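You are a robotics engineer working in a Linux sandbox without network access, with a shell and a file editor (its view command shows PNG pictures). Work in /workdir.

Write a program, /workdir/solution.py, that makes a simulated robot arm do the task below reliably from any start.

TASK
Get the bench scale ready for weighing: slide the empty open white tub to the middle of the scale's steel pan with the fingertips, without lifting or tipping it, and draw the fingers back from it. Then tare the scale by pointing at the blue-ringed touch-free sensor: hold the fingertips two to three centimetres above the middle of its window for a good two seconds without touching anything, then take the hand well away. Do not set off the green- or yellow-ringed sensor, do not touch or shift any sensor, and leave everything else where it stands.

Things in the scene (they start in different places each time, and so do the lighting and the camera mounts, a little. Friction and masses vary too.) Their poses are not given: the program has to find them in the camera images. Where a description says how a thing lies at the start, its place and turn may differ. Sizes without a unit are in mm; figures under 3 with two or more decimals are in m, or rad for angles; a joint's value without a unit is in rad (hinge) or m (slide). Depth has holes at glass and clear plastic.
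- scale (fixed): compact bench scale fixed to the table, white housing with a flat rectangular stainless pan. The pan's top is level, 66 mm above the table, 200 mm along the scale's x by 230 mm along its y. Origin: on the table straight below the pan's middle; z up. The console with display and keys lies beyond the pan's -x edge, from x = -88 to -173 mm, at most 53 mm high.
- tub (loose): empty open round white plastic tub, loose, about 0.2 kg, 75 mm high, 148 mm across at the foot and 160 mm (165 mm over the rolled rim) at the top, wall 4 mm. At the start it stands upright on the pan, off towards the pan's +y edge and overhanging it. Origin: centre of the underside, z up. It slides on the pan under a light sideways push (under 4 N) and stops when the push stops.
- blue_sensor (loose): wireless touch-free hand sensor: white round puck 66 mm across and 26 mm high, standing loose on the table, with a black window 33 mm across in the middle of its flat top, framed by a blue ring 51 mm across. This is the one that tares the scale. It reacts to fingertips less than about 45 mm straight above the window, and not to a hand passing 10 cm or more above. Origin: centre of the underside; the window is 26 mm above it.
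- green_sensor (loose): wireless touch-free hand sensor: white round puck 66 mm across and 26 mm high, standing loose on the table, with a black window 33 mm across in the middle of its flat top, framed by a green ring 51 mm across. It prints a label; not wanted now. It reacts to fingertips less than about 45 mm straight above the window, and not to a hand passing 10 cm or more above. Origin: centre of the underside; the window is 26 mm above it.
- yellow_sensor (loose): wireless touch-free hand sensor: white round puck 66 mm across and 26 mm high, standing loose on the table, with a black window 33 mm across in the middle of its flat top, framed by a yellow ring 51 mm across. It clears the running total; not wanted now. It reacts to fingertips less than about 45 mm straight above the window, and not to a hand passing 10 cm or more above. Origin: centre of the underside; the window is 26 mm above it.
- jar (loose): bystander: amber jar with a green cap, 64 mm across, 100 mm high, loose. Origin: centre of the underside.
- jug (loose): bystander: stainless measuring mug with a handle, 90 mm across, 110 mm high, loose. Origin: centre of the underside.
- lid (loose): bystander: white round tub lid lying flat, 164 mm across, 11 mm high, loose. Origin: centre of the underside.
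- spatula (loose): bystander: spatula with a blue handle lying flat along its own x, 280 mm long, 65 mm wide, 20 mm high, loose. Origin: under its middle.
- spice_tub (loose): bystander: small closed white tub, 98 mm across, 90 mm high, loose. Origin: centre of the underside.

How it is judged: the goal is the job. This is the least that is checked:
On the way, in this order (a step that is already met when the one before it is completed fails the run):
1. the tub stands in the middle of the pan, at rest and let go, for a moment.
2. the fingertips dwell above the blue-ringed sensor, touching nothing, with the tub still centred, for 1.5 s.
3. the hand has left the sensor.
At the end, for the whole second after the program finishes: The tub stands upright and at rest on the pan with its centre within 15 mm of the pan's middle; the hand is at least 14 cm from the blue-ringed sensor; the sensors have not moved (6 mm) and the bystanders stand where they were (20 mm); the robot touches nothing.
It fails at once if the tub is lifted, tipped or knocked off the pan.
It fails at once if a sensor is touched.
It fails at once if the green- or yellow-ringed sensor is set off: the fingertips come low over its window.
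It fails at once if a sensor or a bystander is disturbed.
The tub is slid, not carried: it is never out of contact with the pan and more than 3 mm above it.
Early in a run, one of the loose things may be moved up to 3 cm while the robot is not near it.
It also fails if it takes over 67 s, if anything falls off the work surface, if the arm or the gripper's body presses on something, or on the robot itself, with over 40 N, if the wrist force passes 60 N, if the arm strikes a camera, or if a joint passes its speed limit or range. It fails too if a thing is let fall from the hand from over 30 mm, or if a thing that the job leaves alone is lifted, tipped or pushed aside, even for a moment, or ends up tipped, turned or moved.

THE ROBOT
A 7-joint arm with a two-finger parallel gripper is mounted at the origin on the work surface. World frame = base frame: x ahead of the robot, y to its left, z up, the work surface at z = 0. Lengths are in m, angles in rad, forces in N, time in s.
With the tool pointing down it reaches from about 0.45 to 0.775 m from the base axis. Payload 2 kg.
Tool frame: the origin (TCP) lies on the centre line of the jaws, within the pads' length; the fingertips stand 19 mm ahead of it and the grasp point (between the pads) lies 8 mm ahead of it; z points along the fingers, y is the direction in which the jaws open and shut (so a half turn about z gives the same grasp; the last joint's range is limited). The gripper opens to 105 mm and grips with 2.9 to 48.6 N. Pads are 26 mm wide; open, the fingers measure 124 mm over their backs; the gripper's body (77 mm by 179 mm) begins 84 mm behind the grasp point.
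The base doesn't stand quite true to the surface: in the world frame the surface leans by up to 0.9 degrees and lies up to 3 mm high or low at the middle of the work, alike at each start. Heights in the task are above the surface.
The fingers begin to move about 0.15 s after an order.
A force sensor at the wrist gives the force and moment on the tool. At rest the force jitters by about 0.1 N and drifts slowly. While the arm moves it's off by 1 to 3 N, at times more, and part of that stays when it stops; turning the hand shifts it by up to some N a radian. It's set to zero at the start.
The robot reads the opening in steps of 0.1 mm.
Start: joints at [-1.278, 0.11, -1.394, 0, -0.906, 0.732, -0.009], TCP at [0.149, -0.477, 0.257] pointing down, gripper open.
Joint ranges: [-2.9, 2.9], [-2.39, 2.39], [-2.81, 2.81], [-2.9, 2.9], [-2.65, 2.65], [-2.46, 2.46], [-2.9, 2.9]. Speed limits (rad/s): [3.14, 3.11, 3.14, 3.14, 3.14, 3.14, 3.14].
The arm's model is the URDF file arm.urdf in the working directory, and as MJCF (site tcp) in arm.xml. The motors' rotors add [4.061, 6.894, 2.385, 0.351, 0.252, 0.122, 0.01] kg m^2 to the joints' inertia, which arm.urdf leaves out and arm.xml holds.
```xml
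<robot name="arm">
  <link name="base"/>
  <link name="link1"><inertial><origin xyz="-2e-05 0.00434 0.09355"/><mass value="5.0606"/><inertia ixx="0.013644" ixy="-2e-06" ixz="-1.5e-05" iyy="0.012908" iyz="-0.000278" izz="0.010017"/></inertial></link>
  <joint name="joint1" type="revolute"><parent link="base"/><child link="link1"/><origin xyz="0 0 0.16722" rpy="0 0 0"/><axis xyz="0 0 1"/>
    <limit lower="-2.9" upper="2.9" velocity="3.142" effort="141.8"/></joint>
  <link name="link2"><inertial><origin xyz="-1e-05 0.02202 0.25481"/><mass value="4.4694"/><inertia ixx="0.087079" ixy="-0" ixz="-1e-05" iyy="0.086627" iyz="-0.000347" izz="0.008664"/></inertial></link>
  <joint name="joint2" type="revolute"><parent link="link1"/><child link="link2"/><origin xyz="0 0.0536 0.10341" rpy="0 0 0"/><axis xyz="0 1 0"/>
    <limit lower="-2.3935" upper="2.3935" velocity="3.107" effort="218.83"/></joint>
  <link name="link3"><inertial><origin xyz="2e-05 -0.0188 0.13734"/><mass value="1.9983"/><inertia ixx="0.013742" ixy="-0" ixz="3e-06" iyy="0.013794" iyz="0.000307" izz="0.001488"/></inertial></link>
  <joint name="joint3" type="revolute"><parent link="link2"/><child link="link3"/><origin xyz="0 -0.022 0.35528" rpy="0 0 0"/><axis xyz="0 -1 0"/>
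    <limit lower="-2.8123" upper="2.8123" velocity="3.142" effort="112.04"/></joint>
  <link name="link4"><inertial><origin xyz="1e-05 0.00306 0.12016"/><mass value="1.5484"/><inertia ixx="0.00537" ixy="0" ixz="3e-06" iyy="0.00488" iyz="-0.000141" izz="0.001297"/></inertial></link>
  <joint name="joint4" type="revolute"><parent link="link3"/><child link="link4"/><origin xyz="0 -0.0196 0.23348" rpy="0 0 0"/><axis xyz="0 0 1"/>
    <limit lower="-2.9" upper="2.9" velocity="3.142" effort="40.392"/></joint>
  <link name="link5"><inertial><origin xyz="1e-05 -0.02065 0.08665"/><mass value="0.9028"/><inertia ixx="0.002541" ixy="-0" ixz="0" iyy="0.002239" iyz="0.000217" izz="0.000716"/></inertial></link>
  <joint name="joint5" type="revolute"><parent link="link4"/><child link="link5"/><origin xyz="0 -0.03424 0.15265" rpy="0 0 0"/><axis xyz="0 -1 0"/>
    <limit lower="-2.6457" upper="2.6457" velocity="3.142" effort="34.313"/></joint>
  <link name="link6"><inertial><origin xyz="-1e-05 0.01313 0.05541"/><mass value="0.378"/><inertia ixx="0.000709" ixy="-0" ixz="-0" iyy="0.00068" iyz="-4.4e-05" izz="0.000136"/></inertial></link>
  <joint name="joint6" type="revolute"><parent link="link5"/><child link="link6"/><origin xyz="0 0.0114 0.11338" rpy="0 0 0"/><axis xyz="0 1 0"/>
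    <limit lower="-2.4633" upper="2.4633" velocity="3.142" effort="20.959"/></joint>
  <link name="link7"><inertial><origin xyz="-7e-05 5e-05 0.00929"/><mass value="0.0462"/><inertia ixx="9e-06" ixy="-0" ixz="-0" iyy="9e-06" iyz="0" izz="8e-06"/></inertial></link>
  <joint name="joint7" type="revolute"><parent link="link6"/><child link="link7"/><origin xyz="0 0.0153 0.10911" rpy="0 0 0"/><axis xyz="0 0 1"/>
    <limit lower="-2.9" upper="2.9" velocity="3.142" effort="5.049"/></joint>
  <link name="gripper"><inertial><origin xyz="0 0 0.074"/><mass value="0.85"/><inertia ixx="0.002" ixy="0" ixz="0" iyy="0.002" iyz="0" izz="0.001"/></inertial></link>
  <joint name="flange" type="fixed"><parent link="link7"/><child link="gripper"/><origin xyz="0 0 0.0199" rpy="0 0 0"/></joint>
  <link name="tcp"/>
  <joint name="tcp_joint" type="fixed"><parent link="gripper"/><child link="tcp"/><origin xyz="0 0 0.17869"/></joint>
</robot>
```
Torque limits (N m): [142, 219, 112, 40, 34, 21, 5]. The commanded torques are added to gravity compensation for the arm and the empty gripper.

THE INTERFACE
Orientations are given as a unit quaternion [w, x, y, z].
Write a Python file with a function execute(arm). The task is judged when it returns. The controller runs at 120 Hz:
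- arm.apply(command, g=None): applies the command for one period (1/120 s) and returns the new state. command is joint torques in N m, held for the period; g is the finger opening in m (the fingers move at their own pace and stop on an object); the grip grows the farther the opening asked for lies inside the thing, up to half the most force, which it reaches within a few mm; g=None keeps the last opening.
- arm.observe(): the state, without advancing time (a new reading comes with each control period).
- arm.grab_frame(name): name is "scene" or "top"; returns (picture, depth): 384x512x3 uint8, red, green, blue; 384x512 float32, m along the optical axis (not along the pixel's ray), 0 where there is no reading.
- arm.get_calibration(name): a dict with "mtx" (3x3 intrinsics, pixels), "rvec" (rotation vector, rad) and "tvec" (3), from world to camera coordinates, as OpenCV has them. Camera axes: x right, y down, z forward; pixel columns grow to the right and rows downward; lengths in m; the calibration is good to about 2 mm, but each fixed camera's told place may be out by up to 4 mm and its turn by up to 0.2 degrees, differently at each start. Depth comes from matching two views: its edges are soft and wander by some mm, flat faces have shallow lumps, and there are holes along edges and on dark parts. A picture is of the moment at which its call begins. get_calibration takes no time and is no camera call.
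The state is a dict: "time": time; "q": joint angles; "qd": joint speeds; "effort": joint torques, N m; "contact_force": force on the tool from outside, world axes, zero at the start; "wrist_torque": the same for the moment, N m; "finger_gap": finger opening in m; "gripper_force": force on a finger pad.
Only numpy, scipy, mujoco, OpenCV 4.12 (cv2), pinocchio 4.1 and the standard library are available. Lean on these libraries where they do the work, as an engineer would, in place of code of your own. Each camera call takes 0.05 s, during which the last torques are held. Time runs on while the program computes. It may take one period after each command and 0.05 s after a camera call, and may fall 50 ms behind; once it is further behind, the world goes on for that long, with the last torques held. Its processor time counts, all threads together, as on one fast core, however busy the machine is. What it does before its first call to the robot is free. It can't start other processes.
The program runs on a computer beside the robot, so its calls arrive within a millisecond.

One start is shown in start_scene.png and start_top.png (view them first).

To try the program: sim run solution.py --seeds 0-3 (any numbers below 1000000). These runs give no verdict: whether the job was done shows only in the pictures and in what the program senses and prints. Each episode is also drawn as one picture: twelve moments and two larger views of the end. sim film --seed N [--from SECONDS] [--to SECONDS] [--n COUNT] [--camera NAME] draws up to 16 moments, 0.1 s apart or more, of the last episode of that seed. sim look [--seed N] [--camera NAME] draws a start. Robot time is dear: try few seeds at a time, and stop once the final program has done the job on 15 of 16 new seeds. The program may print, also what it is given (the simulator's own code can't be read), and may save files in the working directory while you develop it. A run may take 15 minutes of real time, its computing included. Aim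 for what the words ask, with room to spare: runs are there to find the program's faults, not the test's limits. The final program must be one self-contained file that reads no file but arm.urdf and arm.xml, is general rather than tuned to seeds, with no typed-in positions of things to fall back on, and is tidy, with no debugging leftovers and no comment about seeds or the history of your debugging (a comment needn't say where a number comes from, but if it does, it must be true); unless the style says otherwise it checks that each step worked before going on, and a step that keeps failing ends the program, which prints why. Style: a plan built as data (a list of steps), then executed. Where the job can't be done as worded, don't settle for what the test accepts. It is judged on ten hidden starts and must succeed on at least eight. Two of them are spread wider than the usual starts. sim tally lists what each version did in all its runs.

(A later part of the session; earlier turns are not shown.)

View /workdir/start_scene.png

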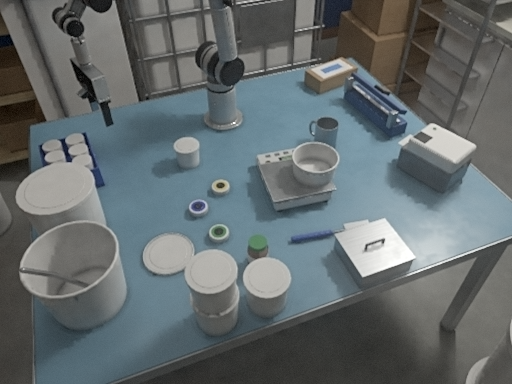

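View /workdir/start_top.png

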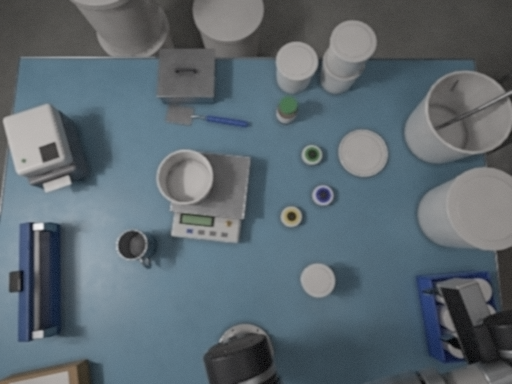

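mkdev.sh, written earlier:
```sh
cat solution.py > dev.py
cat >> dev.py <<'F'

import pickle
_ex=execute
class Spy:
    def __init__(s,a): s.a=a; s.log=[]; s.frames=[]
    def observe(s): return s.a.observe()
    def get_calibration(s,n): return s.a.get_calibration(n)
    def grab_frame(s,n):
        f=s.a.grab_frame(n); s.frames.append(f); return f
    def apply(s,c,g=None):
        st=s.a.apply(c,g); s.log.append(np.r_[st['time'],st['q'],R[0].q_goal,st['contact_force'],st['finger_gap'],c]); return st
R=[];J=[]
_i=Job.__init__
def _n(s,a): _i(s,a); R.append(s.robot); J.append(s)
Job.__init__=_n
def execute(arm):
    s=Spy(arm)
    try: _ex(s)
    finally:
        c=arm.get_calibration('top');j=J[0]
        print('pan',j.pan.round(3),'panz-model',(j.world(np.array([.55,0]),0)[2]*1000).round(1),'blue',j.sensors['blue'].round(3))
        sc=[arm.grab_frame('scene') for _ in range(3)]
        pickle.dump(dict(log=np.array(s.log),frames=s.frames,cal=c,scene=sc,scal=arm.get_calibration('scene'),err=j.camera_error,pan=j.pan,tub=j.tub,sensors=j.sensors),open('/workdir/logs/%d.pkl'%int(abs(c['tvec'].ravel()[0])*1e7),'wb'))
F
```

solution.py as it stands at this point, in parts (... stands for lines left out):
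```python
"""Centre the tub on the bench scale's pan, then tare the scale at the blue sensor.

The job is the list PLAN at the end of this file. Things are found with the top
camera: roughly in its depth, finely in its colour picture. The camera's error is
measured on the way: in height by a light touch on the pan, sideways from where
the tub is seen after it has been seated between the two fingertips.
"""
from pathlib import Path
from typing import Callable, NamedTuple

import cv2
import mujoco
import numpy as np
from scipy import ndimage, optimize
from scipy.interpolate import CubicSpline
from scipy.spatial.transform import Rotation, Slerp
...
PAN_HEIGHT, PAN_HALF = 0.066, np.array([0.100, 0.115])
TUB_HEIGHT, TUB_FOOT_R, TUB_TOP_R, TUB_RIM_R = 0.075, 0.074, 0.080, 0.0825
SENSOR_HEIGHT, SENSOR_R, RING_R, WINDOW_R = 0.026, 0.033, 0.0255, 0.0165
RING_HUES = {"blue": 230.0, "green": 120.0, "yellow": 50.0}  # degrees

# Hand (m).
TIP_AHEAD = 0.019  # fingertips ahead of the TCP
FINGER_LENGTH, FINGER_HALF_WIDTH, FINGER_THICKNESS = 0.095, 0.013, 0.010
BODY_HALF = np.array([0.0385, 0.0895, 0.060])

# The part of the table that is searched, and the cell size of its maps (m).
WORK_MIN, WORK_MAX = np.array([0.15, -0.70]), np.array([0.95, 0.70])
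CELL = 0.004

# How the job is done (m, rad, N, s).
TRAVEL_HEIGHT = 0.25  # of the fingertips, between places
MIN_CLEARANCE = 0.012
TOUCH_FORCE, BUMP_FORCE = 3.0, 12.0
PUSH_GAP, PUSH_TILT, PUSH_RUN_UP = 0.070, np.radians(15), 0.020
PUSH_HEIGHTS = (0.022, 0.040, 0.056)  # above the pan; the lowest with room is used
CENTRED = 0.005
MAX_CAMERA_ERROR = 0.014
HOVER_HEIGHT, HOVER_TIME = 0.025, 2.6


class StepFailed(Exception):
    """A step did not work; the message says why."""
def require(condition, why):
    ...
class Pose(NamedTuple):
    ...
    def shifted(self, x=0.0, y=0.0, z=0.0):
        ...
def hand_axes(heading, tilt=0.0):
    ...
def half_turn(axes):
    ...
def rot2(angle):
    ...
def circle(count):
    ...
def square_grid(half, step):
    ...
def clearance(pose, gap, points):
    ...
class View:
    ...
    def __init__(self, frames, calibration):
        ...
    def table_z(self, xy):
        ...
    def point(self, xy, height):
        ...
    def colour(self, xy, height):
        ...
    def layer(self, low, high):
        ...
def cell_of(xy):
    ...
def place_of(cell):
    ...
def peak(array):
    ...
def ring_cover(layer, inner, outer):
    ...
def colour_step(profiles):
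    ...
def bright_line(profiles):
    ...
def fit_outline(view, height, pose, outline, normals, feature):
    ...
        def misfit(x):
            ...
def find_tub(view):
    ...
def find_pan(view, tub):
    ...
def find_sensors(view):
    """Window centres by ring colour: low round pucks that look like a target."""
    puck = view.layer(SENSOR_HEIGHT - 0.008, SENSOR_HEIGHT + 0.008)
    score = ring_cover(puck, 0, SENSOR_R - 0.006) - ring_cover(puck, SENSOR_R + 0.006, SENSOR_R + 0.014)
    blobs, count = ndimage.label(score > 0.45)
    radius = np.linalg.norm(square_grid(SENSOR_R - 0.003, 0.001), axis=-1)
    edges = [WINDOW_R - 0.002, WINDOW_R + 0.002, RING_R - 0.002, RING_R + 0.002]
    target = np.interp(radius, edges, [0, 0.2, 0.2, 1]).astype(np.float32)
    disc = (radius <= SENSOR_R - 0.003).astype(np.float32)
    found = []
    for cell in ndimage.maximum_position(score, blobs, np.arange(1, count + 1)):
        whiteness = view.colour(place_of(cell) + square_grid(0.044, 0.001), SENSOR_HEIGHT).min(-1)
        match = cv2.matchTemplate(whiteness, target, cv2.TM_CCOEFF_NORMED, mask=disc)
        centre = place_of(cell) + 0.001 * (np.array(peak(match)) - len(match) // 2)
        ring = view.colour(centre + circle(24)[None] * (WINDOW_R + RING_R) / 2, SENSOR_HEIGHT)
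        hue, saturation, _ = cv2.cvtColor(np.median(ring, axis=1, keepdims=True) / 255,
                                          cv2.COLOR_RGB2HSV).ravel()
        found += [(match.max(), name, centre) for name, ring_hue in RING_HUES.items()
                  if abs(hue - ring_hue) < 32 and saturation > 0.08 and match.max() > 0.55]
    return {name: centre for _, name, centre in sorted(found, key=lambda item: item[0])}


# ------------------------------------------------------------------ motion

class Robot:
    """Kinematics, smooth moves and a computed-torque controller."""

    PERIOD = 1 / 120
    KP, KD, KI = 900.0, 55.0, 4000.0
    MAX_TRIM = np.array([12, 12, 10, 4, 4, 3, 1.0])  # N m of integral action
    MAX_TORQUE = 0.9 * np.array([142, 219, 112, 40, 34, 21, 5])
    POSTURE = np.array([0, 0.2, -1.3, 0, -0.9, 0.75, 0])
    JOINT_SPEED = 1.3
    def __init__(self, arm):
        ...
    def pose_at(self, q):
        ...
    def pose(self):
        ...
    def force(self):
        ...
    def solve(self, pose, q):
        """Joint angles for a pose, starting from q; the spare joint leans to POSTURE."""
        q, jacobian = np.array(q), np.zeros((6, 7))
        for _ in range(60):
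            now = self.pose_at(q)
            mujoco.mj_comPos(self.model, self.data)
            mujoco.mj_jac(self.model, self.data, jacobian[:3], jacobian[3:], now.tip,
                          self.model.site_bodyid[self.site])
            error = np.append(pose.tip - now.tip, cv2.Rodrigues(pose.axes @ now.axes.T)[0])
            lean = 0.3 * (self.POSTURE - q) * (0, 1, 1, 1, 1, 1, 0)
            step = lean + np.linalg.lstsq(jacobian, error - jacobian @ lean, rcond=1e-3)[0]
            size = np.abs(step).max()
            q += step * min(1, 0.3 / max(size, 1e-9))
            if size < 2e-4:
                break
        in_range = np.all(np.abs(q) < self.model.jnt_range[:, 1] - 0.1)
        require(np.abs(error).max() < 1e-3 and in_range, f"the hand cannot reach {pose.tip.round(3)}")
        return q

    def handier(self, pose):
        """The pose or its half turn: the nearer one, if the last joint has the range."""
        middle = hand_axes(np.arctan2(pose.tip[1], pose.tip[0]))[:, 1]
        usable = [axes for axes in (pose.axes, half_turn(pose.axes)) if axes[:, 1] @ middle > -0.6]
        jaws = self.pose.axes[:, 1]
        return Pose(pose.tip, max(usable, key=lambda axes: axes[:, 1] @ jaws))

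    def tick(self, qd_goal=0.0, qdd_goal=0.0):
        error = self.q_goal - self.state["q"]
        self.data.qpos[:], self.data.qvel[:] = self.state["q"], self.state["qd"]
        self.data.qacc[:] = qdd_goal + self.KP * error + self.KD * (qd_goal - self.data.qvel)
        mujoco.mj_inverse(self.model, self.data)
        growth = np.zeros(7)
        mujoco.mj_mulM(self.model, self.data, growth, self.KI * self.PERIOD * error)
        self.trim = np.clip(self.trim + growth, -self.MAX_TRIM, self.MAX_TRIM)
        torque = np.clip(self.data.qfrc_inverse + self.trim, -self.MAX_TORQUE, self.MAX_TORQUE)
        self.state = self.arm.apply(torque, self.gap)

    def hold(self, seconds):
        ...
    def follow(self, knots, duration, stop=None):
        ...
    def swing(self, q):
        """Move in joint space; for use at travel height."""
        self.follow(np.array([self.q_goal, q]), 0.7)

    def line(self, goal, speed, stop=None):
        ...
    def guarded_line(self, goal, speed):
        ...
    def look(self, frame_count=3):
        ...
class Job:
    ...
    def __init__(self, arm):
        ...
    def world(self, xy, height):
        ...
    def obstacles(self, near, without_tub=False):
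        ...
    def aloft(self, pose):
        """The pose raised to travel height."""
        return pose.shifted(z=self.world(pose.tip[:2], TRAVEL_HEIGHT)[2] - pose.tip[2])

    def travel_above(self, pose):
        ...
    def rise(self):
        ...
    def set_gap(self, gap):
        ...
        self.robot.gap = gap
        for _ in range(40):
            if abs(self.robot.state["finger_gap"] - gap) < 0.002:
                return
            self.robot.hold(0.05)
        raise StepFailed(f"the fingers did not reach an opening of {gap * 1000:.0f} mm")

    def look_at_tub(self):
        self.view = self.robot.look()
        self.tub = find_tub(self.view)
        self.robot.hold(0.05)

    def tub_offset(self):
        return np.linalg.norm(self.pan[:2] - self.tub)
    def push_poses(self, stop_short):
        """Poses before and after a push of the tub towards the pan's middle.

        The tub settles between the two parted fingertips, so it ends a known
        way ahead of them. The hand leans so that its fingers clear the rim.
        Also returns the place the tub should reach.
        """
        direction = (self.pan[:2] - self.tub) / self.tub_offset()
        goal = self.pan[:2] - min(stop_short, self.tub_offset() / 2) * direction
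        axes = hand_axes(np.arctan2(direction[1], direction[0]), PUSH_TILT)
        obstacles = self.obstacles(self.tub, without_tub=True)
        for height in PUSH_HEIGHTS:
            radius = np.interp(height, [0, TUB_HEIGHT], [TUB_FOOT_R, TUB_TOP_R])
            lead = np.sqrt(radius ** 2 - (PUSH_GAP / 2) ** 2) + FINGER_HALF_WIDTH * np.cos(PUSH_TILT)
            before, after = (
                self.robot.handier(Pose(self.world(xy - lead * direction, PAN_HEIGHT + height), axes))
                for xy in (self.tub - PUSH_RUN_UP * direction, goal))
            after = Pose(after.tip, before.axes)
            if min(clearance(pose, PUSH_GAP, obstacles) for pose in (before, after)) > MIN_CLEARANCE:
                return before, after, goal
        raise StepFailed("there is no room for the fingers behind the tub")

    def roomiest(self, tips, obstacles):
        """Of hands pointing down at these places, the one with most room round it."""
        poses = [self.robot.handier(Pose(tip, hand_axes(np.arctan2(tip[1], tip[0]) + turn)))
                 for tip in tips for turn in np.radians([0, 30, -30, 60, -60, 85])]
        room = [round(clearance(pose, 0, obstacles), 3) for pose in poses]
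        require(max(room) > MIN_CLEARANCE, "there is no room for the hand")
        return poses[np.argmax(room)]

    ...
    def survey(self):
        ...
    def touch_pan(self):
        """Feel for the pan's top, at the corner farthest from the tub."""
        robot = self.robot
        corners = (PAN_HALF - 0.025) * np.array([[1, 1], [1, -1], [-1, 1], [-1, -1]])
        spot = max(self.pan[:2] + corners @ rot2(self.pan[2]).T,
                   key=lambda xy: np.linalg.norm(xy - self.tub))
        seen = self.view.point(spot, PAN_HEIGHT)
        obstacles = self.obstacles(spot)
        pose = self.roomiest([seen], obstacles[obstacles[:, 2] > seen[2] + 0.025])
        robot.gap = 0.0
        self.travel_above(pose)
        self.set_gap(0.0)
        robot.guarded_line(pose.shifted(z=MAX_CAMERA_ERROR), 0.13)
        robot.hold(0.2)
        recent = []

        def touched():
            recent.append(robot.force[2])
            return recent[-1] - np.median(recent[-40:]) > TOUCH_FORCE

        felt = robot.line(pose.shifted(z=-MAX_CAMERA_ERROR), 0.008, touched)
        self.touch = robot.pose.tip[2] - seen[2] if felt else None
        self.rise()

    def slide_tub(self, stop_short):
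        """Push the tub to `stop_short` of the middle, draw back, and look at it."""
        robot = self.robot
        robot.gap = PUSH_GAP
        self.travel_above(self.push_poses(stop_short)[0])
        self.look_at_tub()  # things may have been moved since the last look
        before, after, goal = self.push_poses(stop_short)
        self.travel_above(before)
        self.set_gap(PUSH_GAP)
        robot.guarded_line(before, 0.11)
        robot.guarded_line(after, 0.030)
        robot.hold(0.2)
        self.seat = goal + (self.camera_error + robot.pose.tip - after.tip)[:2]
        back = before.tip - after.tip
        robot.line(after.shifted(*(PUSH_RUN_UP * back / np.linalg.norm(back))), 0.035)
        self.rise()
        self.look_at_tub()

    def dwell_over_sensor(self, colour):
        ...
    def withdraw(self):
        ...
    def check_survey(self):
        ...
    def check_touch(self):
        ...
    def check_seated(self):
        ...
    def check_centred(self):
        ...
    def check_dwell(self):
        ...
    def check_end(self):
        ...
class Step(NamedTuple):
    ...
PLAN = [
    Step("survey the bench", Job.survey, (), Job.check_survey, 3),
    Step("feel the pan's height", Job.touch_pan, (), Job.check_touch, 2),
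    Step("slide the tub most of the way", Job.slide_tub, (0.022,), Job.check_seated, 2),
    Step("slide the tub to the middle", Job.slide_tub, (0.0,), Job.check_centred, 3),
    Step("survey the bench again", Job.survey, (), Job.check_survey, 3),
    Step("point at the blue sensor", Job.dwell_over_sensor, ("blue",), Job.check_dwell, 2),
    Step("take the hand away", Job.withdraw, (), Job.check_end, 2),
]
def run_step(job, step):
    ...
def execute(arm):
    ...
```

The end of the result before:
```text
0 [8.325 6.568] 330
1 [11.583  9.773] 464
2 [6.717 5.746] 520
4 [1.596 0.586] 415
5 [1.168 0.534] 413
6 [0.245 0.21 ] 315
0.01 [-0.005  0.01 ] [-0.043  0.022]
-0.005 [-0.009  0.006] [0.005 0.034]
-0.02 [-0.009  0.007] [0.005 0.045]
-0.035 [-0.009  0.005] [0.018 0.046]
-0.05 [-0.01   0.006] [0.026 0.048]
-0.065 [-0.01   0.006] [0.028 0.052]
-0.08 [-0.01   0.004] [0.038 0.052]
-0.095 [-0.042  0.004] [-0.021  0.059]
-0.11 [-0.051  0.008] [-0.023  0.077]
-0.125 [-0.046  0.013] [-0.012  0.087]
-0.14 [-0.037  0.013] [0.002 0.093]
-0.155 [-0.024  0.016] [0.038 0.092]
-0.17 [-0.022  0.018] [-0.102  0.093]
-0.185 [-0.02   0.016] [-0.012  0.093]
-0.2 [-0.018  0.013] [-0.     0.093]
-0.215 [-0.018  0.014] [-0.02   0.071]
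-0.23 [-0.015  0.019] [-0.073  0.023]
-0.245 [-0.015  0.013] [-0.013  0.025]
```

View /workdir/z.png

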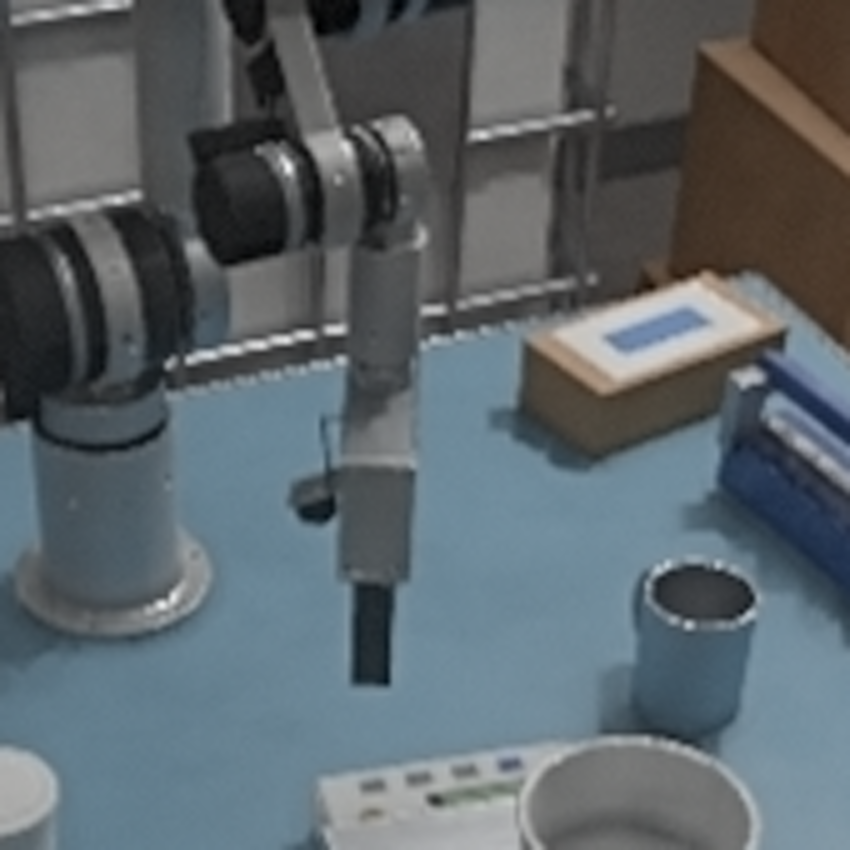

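```bash
cd /workdir; python3 - <<'E'
s=open('solution.py').read()
def rep(a,b):
    global s
    assert s.count(a)==1,a
    s=s.replace(a,b)
rep("BODY_HALF = np.array([0.0385, 0.0895, 0.060])","BODY_HALF = np.array([0.055, 0.090, 0.060])  # with room for the fitting on its side")
rep("""PUSH_GAP, PUSH_TILT, PUSH_RUN_UP = 0.070, np.radians(15), 0.020
PUSH_HEIGHTS = (0.022, 0.040, 0.056)  # above the pan; the lowest with room is used
""","""PUSH_GAP, PUSH_RUN_UP = 0.070, 0.020
PUSH_HEIGHTS = (0.022, 0.040, 0.056)  # above the pan, in order of preference
PUSH_TILTS = np.radians([15, 9])  # likewise
LOOKOUT_TURN, LOOKOUT_REACH = 0.40, 0.54  # the arm looks on from beside the scale
""")
rep("""        in_range = np.all(np.abs(q) < self.model.jnt_range[:, 1] - 0.1)
""","""        q[6] = (q[6] + np.pi) % (2 * np.pi) - np.pi
        in_range = np.all(np.abs(q) < self.model.jnt_range[:, 1] - 0.1)
""")
rep("""    def handier(""","""    def reaches(self, pose):
        try:
            self.solve(pose, self.q_goal)
        except StepFailed:
            return False
        return True

    def handier(""")
a=s.index('        middle = hand_axes(np.arctan2(pose');b=s.index('    def tick')
s=s[:a]+'''        middle = hand_axes(bearing(pose.tip))[:, 1]
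        usable = [axes for axes in (pose.axes, half_turn(pose.axes)) if axes[:, 1] @ middle > -0.6]
        now = self.pose.axes[:, 1] @ rot3(bearing(self.pose.tip) - bearing(pose.tip))
        return Pose(pose.tip, max(usable, key=lambda axes: axes[:, 1] @ now))

'''.replace("rot3(bearing(self.pose.tip) - bearing(pose.tip))","Rotation.from_euler(\"z\", turn).as_matrix()").replace('''        now = self.pose.axes[:, 1] @ Rotation.from_euler("z", turn).as_matrix()
''','''        swing = Rotation.from_euler("z", bearing(pose.tip) - bearing(self.pose.tip))
        now = swing.apply(self.pose.axes[:, 1])
''')+s[b:]
rep("def rot2(","def bearing(vector):\n    return np.arctan2(vector[1], vector[0])\n\n\ndef rot2(")
rep("hand_axes(np.arctan2(tip[1], tip[0]) + turn)","hand_axes(bearing(tip) + turn)")
rep("""    MAX_TRIM =""","""    DRY_FRICTION = np.array([7.5, 10.0, 6.0, 1.5, 1.4, 1.05, 0.22])  # N m, fed forward
    VISCOUS_FRICTION = np.array([6.0, 9.0, 5.0, 0.5, 0.5, 0.5, 0.2])  # N m s
    MAX_TRIM =""")
rep("""        torque = np.clip(self.data.qfrc_inverse + self.trim, -self.MAX_TORQUE, self.MAX_TORQUE)
        self.state = self.arm.apply(torque, self.gap)
""","""        friction = self.DRY_FRICTION * np.tanh(qd_goal / 0.005) + self.VISCOUS_FRICTION * qd_goal
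        torque = self.data.qfrc_inverse + friction + self.trim
        self.state = self.arm.apply(np.clip(torque, -self.MAX_TORQUE, self.MAX_TORQUE), self.gap)
""")
rep("""        self.follow(np.array([self.q_goal, q]), 0.7)
""","""        if np.abs(q - self.q_goal).max() > 0.002:
            self.follow(np.array([self.q_goal, q]), 0.8)
""")
rep('''        """The pose raised to travel height."""
        return pose.shifted(z=self.world(pose.tip[:2], TRAVEL_HEIGHT)[2] - pose.tip[2])
''','''        """The pose raised to travel height, with the fingers straight down."""
        tip = np.append(pose.tip[:2], self.world(pose.tip[:2], TRAVEL_HEIGHT)[2])
        return Pose(tip, hand_axes(bearing(pose.axes[:, 1]) - np.pi / 2))
''')
rep('''    def look_at_tub(self):
''','''    def step_aside(self):
        """Go to where the arm hides neither the scale nor the sensors from the camera."""
        place = LOOKOUT_REACH * rot2(bearing(self.pan) + LOOKOUT_TURN)[:, 0]
        q = self.robot.solve(self.aloft(Pose(place, hand_axes(bearing(place)))), self.robot.q_goal)
        q[6] = self.robot.q_goal[6]
        self.robot.swing(q)

    def look_at_tub(self):
''')
a=s.index("        axes = hand_axes(np.arctan2(direction");b=s.index("    def roomiest")
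s=s[:a]+'''        obstacles = self.obstacles(self.tub, without_tub=True)
        for height, tilt in product(PUSH_HEIGHTS, PUSH_TILTS):
            radius = np.interp(height, [0, TUB_HEIGHT], [TUB_FOOT_R, TUB_TOP_R])
            lead = np.sqrt(radius ** 2 - (PUSH_GAP / 2) ** 2) + FINGER_HALF_WIDTH * np.cos(tilt)
            start = self.world(self.tub - (lead + PUSH_RUN_UP) * direction, PAN_HEIGHT + height)
            before = self.robot.handier(Pose(start, hand_axes(bearing(direction), tilt)))
            after = Pose(self.world(goal - lead * direction, PAN_HEIGHT + height), before.axes)
            if all(clearance(pose, PUSH_GAP, obstacles) > MIN_CLEARANCE and self.robot.reaches(pose)
                   for pose in (before, after)):
                return before, after, goal
        raise StepFailed("the fingers cannot get behind the tub")

'''+s[b:]
rep("from pathlib","from itertools import product\nfrom pathlib")
rep("""        self.travel_above(self.push_poses(stop_short)[0])
        self.look_at_tub()  # things may have been moved since the last look
""","""        self.step_aside()
        self.look_at_tub()
""")
rep("""        self.rise()
        self.look_at_tub()

    def dwell""","""        self.rise()
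        self.step_aside()
        self.look_at_tub()

    def dwell""")
rep("0.008, touched","0.005, touched")
open('solution.py','w').write(s)
E
sh mkdev.sh; sim run dev.py --seeds 0
```

```text
seed 0: ran (37.05 s)
  peaks (forces smoothed over 0.04 s; joint_speed as a share of its limit): {'wrist_N': 4.42, 'joint_speed': 0.41}
  printed:
      0.7 s  survey the bench: tub 81.4 mm from the middle; sensors ['blue', 'green', 'yellow']
      7.7 s  feel the pan's height: pan felt +4.3 mm from where it is seen
     17.5 s  slide the tub most of the way: tub 27.6 mm from the middle; camera out by [-5.7 -3. ] mm
     25.1 s  slide the tub to the middle: tub 2.1 mm from the middle; camera out by [-3.8 -3.1] mm
     25.8 s  survey the bench again: tub 1.9 mm from the middle; sensors ['blue', 'green', 'yellow']
     33.7 s  point at the blue sensor: held 2.6 s within 0.5 mm
     35.3 s  take the hand away: tub 1.6 mm from the middle; hand 40 cm from the sensor
    Done: the tub is centred and the tare sensor has been pointed at.
    pan [ 0.542  0.122 -0.142] panz-model -0.7 blue [ 0.424 -0.276]
seed 0 drawn, picture: /workdir/pics/film_10_0.png
1 run
```

View /workdir/pics/film_10_0.png

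```bash
cd /workdir; cat > t4.py <<'E'
from solution import *
import pickle,glob,sys,os
np.set_printoptions(suppress=True,precision=3,linewidth=150)
d=pickle.load(open(max(glob.glob('logs/*'),key=os.path.getmtime),'rb'));L=d['log']
class A:
    def observe(s): return dict(q=L[-1,1:8])
r=Robot(A())
for i in range(1,len(L),30):
    l=L[i];p=r.pose_at(l[1:8]).tip
    print(l[0].round(2),(p*1000).round(1),((p-r.pose_at(L[min(i+1,len(L)-1),8:15]).tip)*1000).round(1),l[15:18].round(1),l[18].round(4),l[7].round(2))
F=d['frames'];ims=[F[i][0][...,::-1] for i in range(0,len(F),3)]
ims+=[ims[0]*0]*(9-len(ims));cv2.imwrite('z.png',np.vstack([np.hstack(ims[i:i+3]) for i in(0,3,6)]))
E
python3 t4.py; sim film --seed 0 --from 11 --to 16 --n 8
```

View /workdir/z.png

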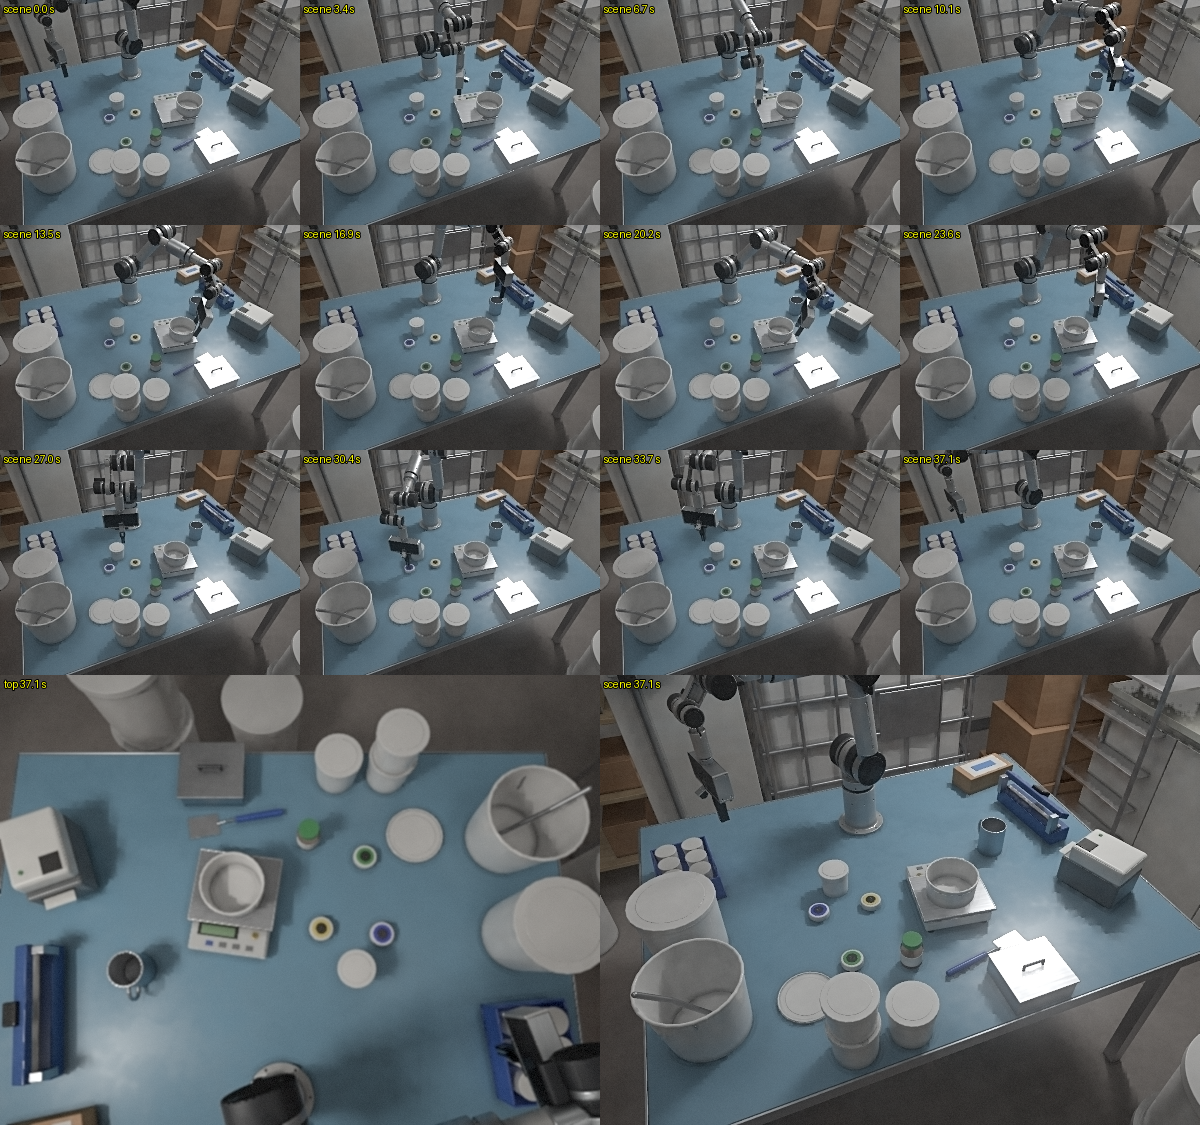

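```text
0.02 [ 148.6 -477.1  237.9] [ 0.  0. -0.] [ 0.1  0.  -0. ] 0.1051 -0.01
0.32 [ 148.6 -477.1  237.9] [-0.  0. -0.] [-0. -0. -0.] 0.1051 -0.01
0.67 [ 148.6 -477.1  237.9] [-0.  0. -0.] [-0.1  0.1  0. ] 0.1051 -0.01
0.92 [ 157.4 -474.   238.2] [ 0.  -0.3  0.2] [-1.2 -0.5 -0.9] 0.0918 -0.02
1.17 [ 209.8 -449.   238.7] [-0.  0.  0.] [-1.  -0.8 -0.9] 0.049 -0.11
1.42 [ 304.3 -382.   240. ] [-0. -0.  0.] [-2.8 -1.1 -1.6] 0.0059 -0.29
1.67 [ 398.8 -265.   241.5] [0. 0. 0.] [-1.6 -3.   0.3] 0.0004 -0.53
1.92 [ 451.7 -127.4  242.9] [0. 0. 0.] [-1.8 -2.7  0.6] 0.0004 -0.77
2.17 [461.7 -18.2 243.7] [ 0.  0. -0.] [-3.9 -3.5 -0.7] 0.0004 -0.95
2.42 [457.1  35.3 244.1] [-0.1  0.  -0. ] [-3.  -4.1 -0.1] 0.0004 -1.04
2.67 [455.9  43.8 244.2] [0.1 0.  0.1] [-3.  -4.8 -0.1] 0.0004 -1.06
2.92 [455.4  43.8 237.6] [-0.4  0.  -0. ] [-2.5 -4.8  0.3] 0.0004 -1.06
3.17 [455.7  43.8 200.7] [-0.1  0.   0. ] [-3.5 -4.9 -0.2] 0.0004 -1.06
3.42 [455.8  43.8 142. ] [-0.  0.  0.] [-4.1 -5.1  0.5] 0.0004 -1.06
3.67 [455.8  43.8  92.6] [0. 0. 0.] [-3.4 -4.9 -0.7] 0.0004 -1.06
3.92 [455.8  43.9  74.6] [0. 0. 0.] [-3.  -4.8 -0.5] 0.0004 -1.06
4.17 [455.8  43.8  74.2] [-0.   0.   0.1] [-3.2 -4.8  0. ] 0.0004 -1.06
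4.42 [455.8  43.8  74.2] [-0.   0.   0.1] [-3.1 -4.6  0.1] 0.0004 -1.06
4.67 [455.8  43.8  74.2] [-0.   0.   0.2] [-3.1 -4.8 -0.1] 0.0004 -1.06
4.92 [455.7  43.8  74. ] [-0.1  0.   0.3] [-3.  -4.7  0.1] 0.0004 -1.06
5.17 [454.8  43.7  73. ] [-1.  -0.1 -0.2] [-3.4 -5.3 -0.1] 0.0004 -1.06
5.42 [456.1  43.9  72.1] [ 0.3  0.  -0.2] [-3.1 -4.7 -0.2] 0.0004 -1.06
5.67 [456.1  43.9  71. ] [ 0.3  0.  -0.1] [-2.9 -4.9  0.2] 0.0004 -1.06
5.92 [456.   43.8  69.5] [ 0.2  0.  -0.1] [-2.9 -4.9  0.1] 0.0004 -1.06
6.17 [455.9  43.9  67.8] [ 0.1  0.  -0. ] [-3.2 -4.8  0.1] 0.0004 -1.06
6.42 [455.8  43.8  65.8] [ 0.1  0.  -0. ] [-3.2 -4.8 -0.1] 0.0004 -1.06
6.67 [455.8  43.8  64.5] [ 0.   0.  -0.2] [-4.  -4.9  1.9] 0.0004 -1.06
6.92 [456.1  43.9  87.7] [ 0.3  0.1 -0.2] [-4.  -4.7 -0.1] 0.0004 -1.06
7.17 [455.9  43.9 153. ] [ 0.1  0.  -0. ] [-2.9 -3.6  1.5] 0.0004 -1.06
7.42 [455.8  43.8 219.1] [ 0. -0. -0.] [-3.8 -4.5  1. ] 0.0004 -1.06
7.67 [455.8  43.8 243.8] [ 0.  0. -0.] [-3.1 -4.7 -0.1] 0.0004 -1.06
7.92 [457.9  54.3 244.7] [-0.3  0.   0.1] [-3.7 -5.5  0.8] 0.0017 -1.06
8.17 [467.5 170.2 247.7] [-0.2  0.1  0. ] [-3.4 -6.   0.7] 0.0408 -1.06
8.42 [444.  299.2 247.7] [-0.1  0.   0. ] [-2.8 -3.9  0.6] 0.0695 -1.06
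8.67 [438.7 314.7 247.4] [ 0.  -0.1  0.1] [-1.8 -5.9 -0.1] 0.07 -1.06
9.07 [438.7 314.7 247.4] [ 0.  -0.1  0.1] [-1.8 -5.9 -0.1] 0.07 -1.06
9.32 [441.2 315.4 247.7] [-0.3  0.4 -0.1] [-3.  -5.8 -0.4] 0.07 -1.06
9.57 [505.2 313.3 252.8] [-0.   0.2 -0.1] [-1.9 -5.8  0.3] 0.07 -0.95
9.82 [591.  296.2 250.5] [-0.  0.  0.] [-1.3 -5.4 -0.7] 0.07 -0.79
10.07 [607.5 290.8 248.9] [-0.1  0.1  0.2] [-3.  -5.2 -0.1] 0.07 -0.76
10.32 [607.2 290.3 242.3] [-0.3 -0.4  0.1] [-3.1 -5.5  0.5] 0.07 -0.76
10.57 [607.5 290.7 211.9] [-0.  0. -0.] [-2.9 -5.6  0.7] 0.07 -0.74
10.82 [607.6 290.7 163.3] [ 0.   0.  -0.2] [-3.4 -6.3  0.4] 0.07 -0.72
11.07 [607.7 290.8 116.7] [ 0.2  0.1 -0.1] [-2.3 -5.  -0.2] 0.07 -0.69
11.32 [607.6 290.7  90.8] [ 0.1 -0.   0. ] [-3.3 -5.3  0.4] 0.07 -0.68
11.57 [607.6 290.6  86.7] [ 0.  -0.1 -0. ] [-2.9 -4.9  0.7] 0.07 -0.67
11.82 [607.3 290.4  86.6] [-0.1  0.2 -0.2] [-2.8 -5.   0.7] 0.07 -0.67
12.07 [606.  287.4  86.7] [-0.2  0.3 -0. ] [-2.7 -5.   0.6] 0.07 -0.67
12.32 [603.6 280.3  86.8] [ 0.1 -0.1  0. ] [-2.7 -4.7  0.6] 0.07 -0.67
12.57 [599.6 269.9  86.8] [ 0.1 -0.2  0. ] [-2.9 -4.   0.7] 0.07 -0.69
12.82 [594.8 257.6  86.8] [ 0.1 -0.   0. ] [-3.1 -4.6  0.7] 0.07 -0.7
13.07 [589.8 244.6  86.8] [ 0.1 -0.   0. ] [-2.4 -4.2  0.9] 0.07 -0.71
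13.32 [585.2 233.1  86.8] [0. 0. 0.] [-2.7 -4.7  0.9] 0.07 -0.71
13.57 [581.7 224.4  86.7] [-0.1  0.1 -0. ] [-2.9 -4.3  0.9] 0.07 -0.72
13.82 [579.8 219.6  86.8] [-0.1  0.3 -0. ] [-2.7 -4.7  1. ] 0.07 -0.73
14.07 [579.1 218.3  86.7] [-0.1  0.7 -0.1] [-2.7 -4.4  1.1] 0.07 -0.73
14.32 [579.1 218.2  86.7] [-0.1  0.7 -0.1] [-3.  -4.1  1.1] 0.07 -0.73
14.57 [580.3 218.6  86.8] [ 0.5 -0.6  0.1] [-2.8 -5.5  0.8] 0.07 -0.73
14.82 [585.1 230.8  86.9] [ 0.2 -1.5  0.1] [-3.1 -4.7  1. ] 0.07 -0.72
15.07 [586.9 234.7  87. ] [ 0.5 -1.5  0.2] [-3.  -5.1  0.7] 0.07 -0.71
15.32 [586.4 235.9 106.4] [-0.  -0.4  0.3] [-3.6 -4.8 -0.8] 0.07 -0.72
15.57 [586.7 236.2 171.4] [ 0.3 -0.  -0.1] [-2.3 -5.6  0.2] 0.07 -0.77
15.82 [586.5 236.3 233.6] [ 0.1  0.1 -0.1] [-2.7 -5.2  0.9] 0.07 -0.82
16.07 [586.5 236.4 248.6] [ 0.1  0.2 -0.2] [-2.9 -5.2 -0.3] 0.07 -0.82
16.32 [568.5 249.3 249.9] [-0.3 -0.2  0.2] [-1.1 -5.7 -0.1] 0.07 -0.82
16.57 [491.6 294.4 250.2] [-0.1  0.1  0.1] [-3.5 -4.8  0.2] 0.07 -0.82
16.82 [440.1 314.4 247.5] [-0.   0.1 -0. ] [-3.1 -5.   0.3] 0.07 -0.82
17.07 [438.7 314.9 247.3] [ 0.   0.1 -0.1] [-2.2 -5.7  0.1] 0.07 -0.82
17.47 [438.7 314.9 247.3] [-0.   0.1 -0.1] [-2.2 -5.7  0.2] 0.07 -0.82
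17.72 [438.7 314.9 247.3] [-0.   0.1 -0.1] [-2.3 -5.4  0. ] 0.07 -0.82
18.12 [438.7 314.9 247.3] [ 0.   0.1 -0.1] [-2.2 -5.6  0.1] 0.07 -0.82
18.37 [461.8 307.9 249.1] [-0.4  0.3  0. ] [-3.5 -5.   1.4] 0.07 -0.81
18.62 [549.7 266.9 251. ] [-0.1  0.1 -0. ] [-2.6 -3.4  0.3] 0.07 -0.74
18.87 [599.2 232.8 248.9] [-0.1  0.1  0.1] [-2.6 -4.7 -0.4] 0.07 -0.69
19.12 [600.1 232.2 247.5] [-0.2  0.3  0. ] [-3.5 -4.6  0.8] 0.07 -0.69
19.37 [600.6 232.1 226.6] [0.2 0.3 0.1] [-3.3 -4.9 -0.2] 0.07 -0.68
19.62 [600.2 231.8 180.9] [-0.2  0.  -0.2] [-3.  -4.3  0. ] 0.07 -0.65
19.87 [600.3 231.8 133.2] [-0. -0. -0.] [-3.9 -5.6 -0.5] 0.07 -0.62
20.12 [600.4 231.8 107.6] [ 0.1 -0.1  0.1] [-3.  -4.8  0.4] 0.07 -0.61
20.37 [600.3 231.7 104.8] [-0.  -0.1  0. ] [-3.2 -4.8  1. ] 0.07 -0.61
20.62 [599.2 230.4 104.8] [-0.2  0.3  0. ] [-2.6 -4.3  0.7] 0.07 -0.61
20.87 [595.3 223.  104.8] [-0.  0.  0.] [-3.  -4.5  0.6] 0.07 -0.61
21.12 [589.2 211.6 104.8] [0.4 0.  0. ] [-2.3 -3.7  0.8] 0.07 -0.62
21.37 [582.3 200.  104.7] [ 0.  0. -0.] [-3.1 -4.1  1.2] 0.07 -0.63
21.62 [577.9 192.7 104.7] [-0.1  0.2 -0. ] [-2.9 -4.   0.9] 0.07 -0.64
21.87 [576.8 191.  104.7] [-0.1  0.6 -0.1] [-2.6 -4.   1.2] 0.07 -0.64
22.12 [576.8 191.  104.7] [-0.1  0.6 -0.1] [-2.7 -4.1  1.1] 0.07 -0.64
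22.37 [579.1 194.3 104.7] [-0.2 -0.5 -0. ] [-3.5 -4.1  0.6] 0.07 -0.64
22.62 [586.3 205.9 104.9] [ 0.2 -0.9  0.1] [-3.6 -4.6  1. ] 0.07 -0.63
22.87 [587.2 206.8 106. ] [ 0.5 -1.  -0.1] [-2.9 -3.6 -0.2] 0.07 -0.63
23.12 [587.  207.1 145.7] [ 0.3 -0.7  0.2] [-3.7 -3.7  0.1] 0.07 -0.65
23.37 [586.7 207.6 216.4] [-0.  -0.2 -0.1] [-2.7 -3.9  1.2] 0.07 -0.7
23.62 [587.2 208.1 248.2] [ 0.5  0.3 -0.2] [-3.1 -4.7  0.4] 0.07 -0.72
23.87 [579.9 214.3 249.3] [-0.3 -0.3  0.2] [-2.1 -5.7  0.1] 0.07 -0.72
24.12 [515.7 269.6 250.1] [-0.3  0.   0.1] [-2.3 -3.9 -0.4] 0.07 -0.72
24.37 [446.4 311.2 247.7] [-0.1  0.1 -0. ] [-4.5 -4.4  0.2] 0.07 -0.72
24.62 [438.7 314.9 247.3] [ 0.   0.1 -0. ] [-2.6 -5.   0. ] 0.07 -0.72
25.02 [438.7 314.9 247.3] [ 0.  0. -0.] [-2.7 -5.   0.1] 0.07 -0.72
25.27 [438.7 314.9 247.3] [-0.   0.1 -0. ] [-2.7 -5.1 -0. ] 0.07 -0.72
25.67 [438.7 314.9 247.3] [ 0.   0.1 -0. ] [-2.6 -5.1  0. ] 0.07 -0.72
25.92 [439.2 314.2 247.4] [-0.2  0.6  0.1] [-3.  -4.5 -0.2] 0.07 -0.72
26.17 [459.  279.9 247.6] [-0.3  0.2  0. ] [-3.  -4.1 -1.3] 0.0355 -0.68
26.42 [501.3 177.3 248.1] [-0.1  0.2  0. ] [-1.8 -4.6  0.2] 0.0011 -0.55
26.67 [522.4  18.1 248.6] [-0.   0.1 -0. ] [-2.7 -0.7  1.2] 0.0004 -0.37
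26.92 [ 494.2 -139.9  249. ] [ 0.   0.1 -0. ] [-2.9 -0.8 -0.6] 0.0004 -0.19
27.17 [ 446.  -241.4  249.2] [0.1 0.1 0. ] [-3.6 -2.2  0.3] 0.0004 -0.06
27.42 [ 421.8 -277.1  249.3] [0.1 0.1 0. ] [-2.7 -0.7  0.1] 0.0004 -0.01
27.67 [ 420.4 -279.1  249.3] [0.2 0.  0.1] [-2.  -0.2  0.3] 0.0004 -0.01
27.92 [ 419.9 -278.7  242.7] [-0.3  0.4  0.1] [-1.8 -0.6  0.2] 0.0004 -0.01
28.17 [ 420.2 -278.9  219.7] [-0.   0.2  0. ] [-1.4  0.4  0.1] 0.0004 -0.01
28.42 [ 420.3 -279.   181.2] [0.1 0.1 0. ] [-3.1 -0.5  1. ] 0.0004 -0.01
28.67 [ 420.3 -279.   135. ] [0.1 0.1 0. ] [-1.8 -0.5  0.4] 0.0004 -0.01
28.92 [ 420.3 -279.    92.4] [ 0.1  0.1 -0. ] [-1.9 -0.2 -0.3] 0.0004 -0.01
29.17 [ 420.3 -279.    63.3] [0.1 0.1 0. ] [-1.3 -0.7 -0.1] 0.0004 -0.01
29.42 [ 420.3 -279.    51.3] [0.1 0.1 0. ] [-2.1 -0.3  0.3] 0.0004 -0.01
29.67 [ 420.2 -279.    50.4] [0.  0.1 0.1] [-2.  -0.2  0. ] 0.0004 -0.01
29.92 [ 420.2 -279.    50.4] [0.  0.1 0.1] [-2.1 -0.1  0.1] 0.0004 -0.01
30.17 [ 420.2 -279.    50.4] [0.  0.2 0.1] [-2.  -0.2  0. ] 0.0004 -0.01
30.42 [ 420.2 -279.    50.4] [0.  0.1 0.2] [-2.  -0.2  0.1] 0.0004 -0.01
30.67 [ 420.2 -279.    50.4] [-0.   0.1  0.1] [-2.  -0.2  0.1] 0.0004 -0.01
30.92 [ 420.2 -278.9   50.4] [0.  0.2 0.1] [-2.  -0.2  0.1] 0.0004 -0.01
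31.17 [ 420.2 -279.    50.4] [0.  0.1 0.1] [-2.  -0.2  0.2] 0.0004 -0.01
31.42 [ 420.2 -279.    50.4] [0.  0.1 0.1] [-1.9 -0.2  0.2] 0.0004 -0.01
31.67 [ 420.2 -279.    50.4] [-0.   0.1  0.1] [-2.1 -0.2  0.1] 0.0004 -0.01
31.92 [ 420.  -279.2   50.4] [-0.2 -0.1  0.1] [-2.1 -0.1  0.1] 0.0004 -0.01
32.17 [ 419.9 -279.4   50.4] [-0.3 -0.2  0.1] [-2.1 -0.   0.4] 0.0004 -0.01
32.42 [ 419.8 -279.3   50.3] [-0.4 -0.2  0. ] [-2.1 -0.1  0.1] 0.0004 -0.01
32.67 [ 421.3 -280.3   59.9] [ 1.1 -1.2 -1.1] [-2.  -0.7 -1.1] 0.0004 -0.01
32.92 [ 420.4 -279.7  111.9] [ 0.2 -0.6 -0.2] [-1.6 -0.1 -0.7] 0.0004 -0.01
33.17 [ 420.  -279.5  185.2] [-0.2 -0.3 -0. ] [-0.9  0.4  0.6] 0.0004 -0.01
33.42 [ 420.  -279.4  237.5] [-0.2 -0.3 -0. ] [-2.4 -0.4  0.8] 0.0004 -0.01
33.67 [ 420.  -279.5  249.2] [-0.2 -0.4 -0.1] [-2.1 -0.1 -0.1] 0.0004 -0.01
33.92 [ 405.8 -298.3  248.7] [-0.8 -0.3  0.2] [0.2 1.4 1.4] 0.0004 -0.01
34.17 [ 317.8 -388.7  244.4] [-0.6 -0.1  0.1] [-1.5 -1.2 -0.3] 0.0004 -0.01
34.42 [ 192.4 -461.9  239.5] [-0.5 -0.1  0. ] [-3.1 -1.4  0.1] 0.0004 -0.01
34.67 [ 148.2 -477.   237.9] [-0.5  0.2 -0. ] [-0.3  0.3  0.5] 0.0004 -0.01
34.92 [ 148.2 -476.9  237.8] [-0.4  0.2 -0.1] [0.2 0.3 0.2] 0.0004 -0.0
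35.32 [ 148.7 -476.8  237.8] [ 0.1  0.4 -0.1] [0.1 0.1 0.2] 0.0004 -0.0
35.57 [ 148.8 -476.8  237.8] [ 0.2  0.4 -0.1] [0.  0.1 0.2] 0.0004 -0.0
picture: /workdir/pics/part_0_0.png
```

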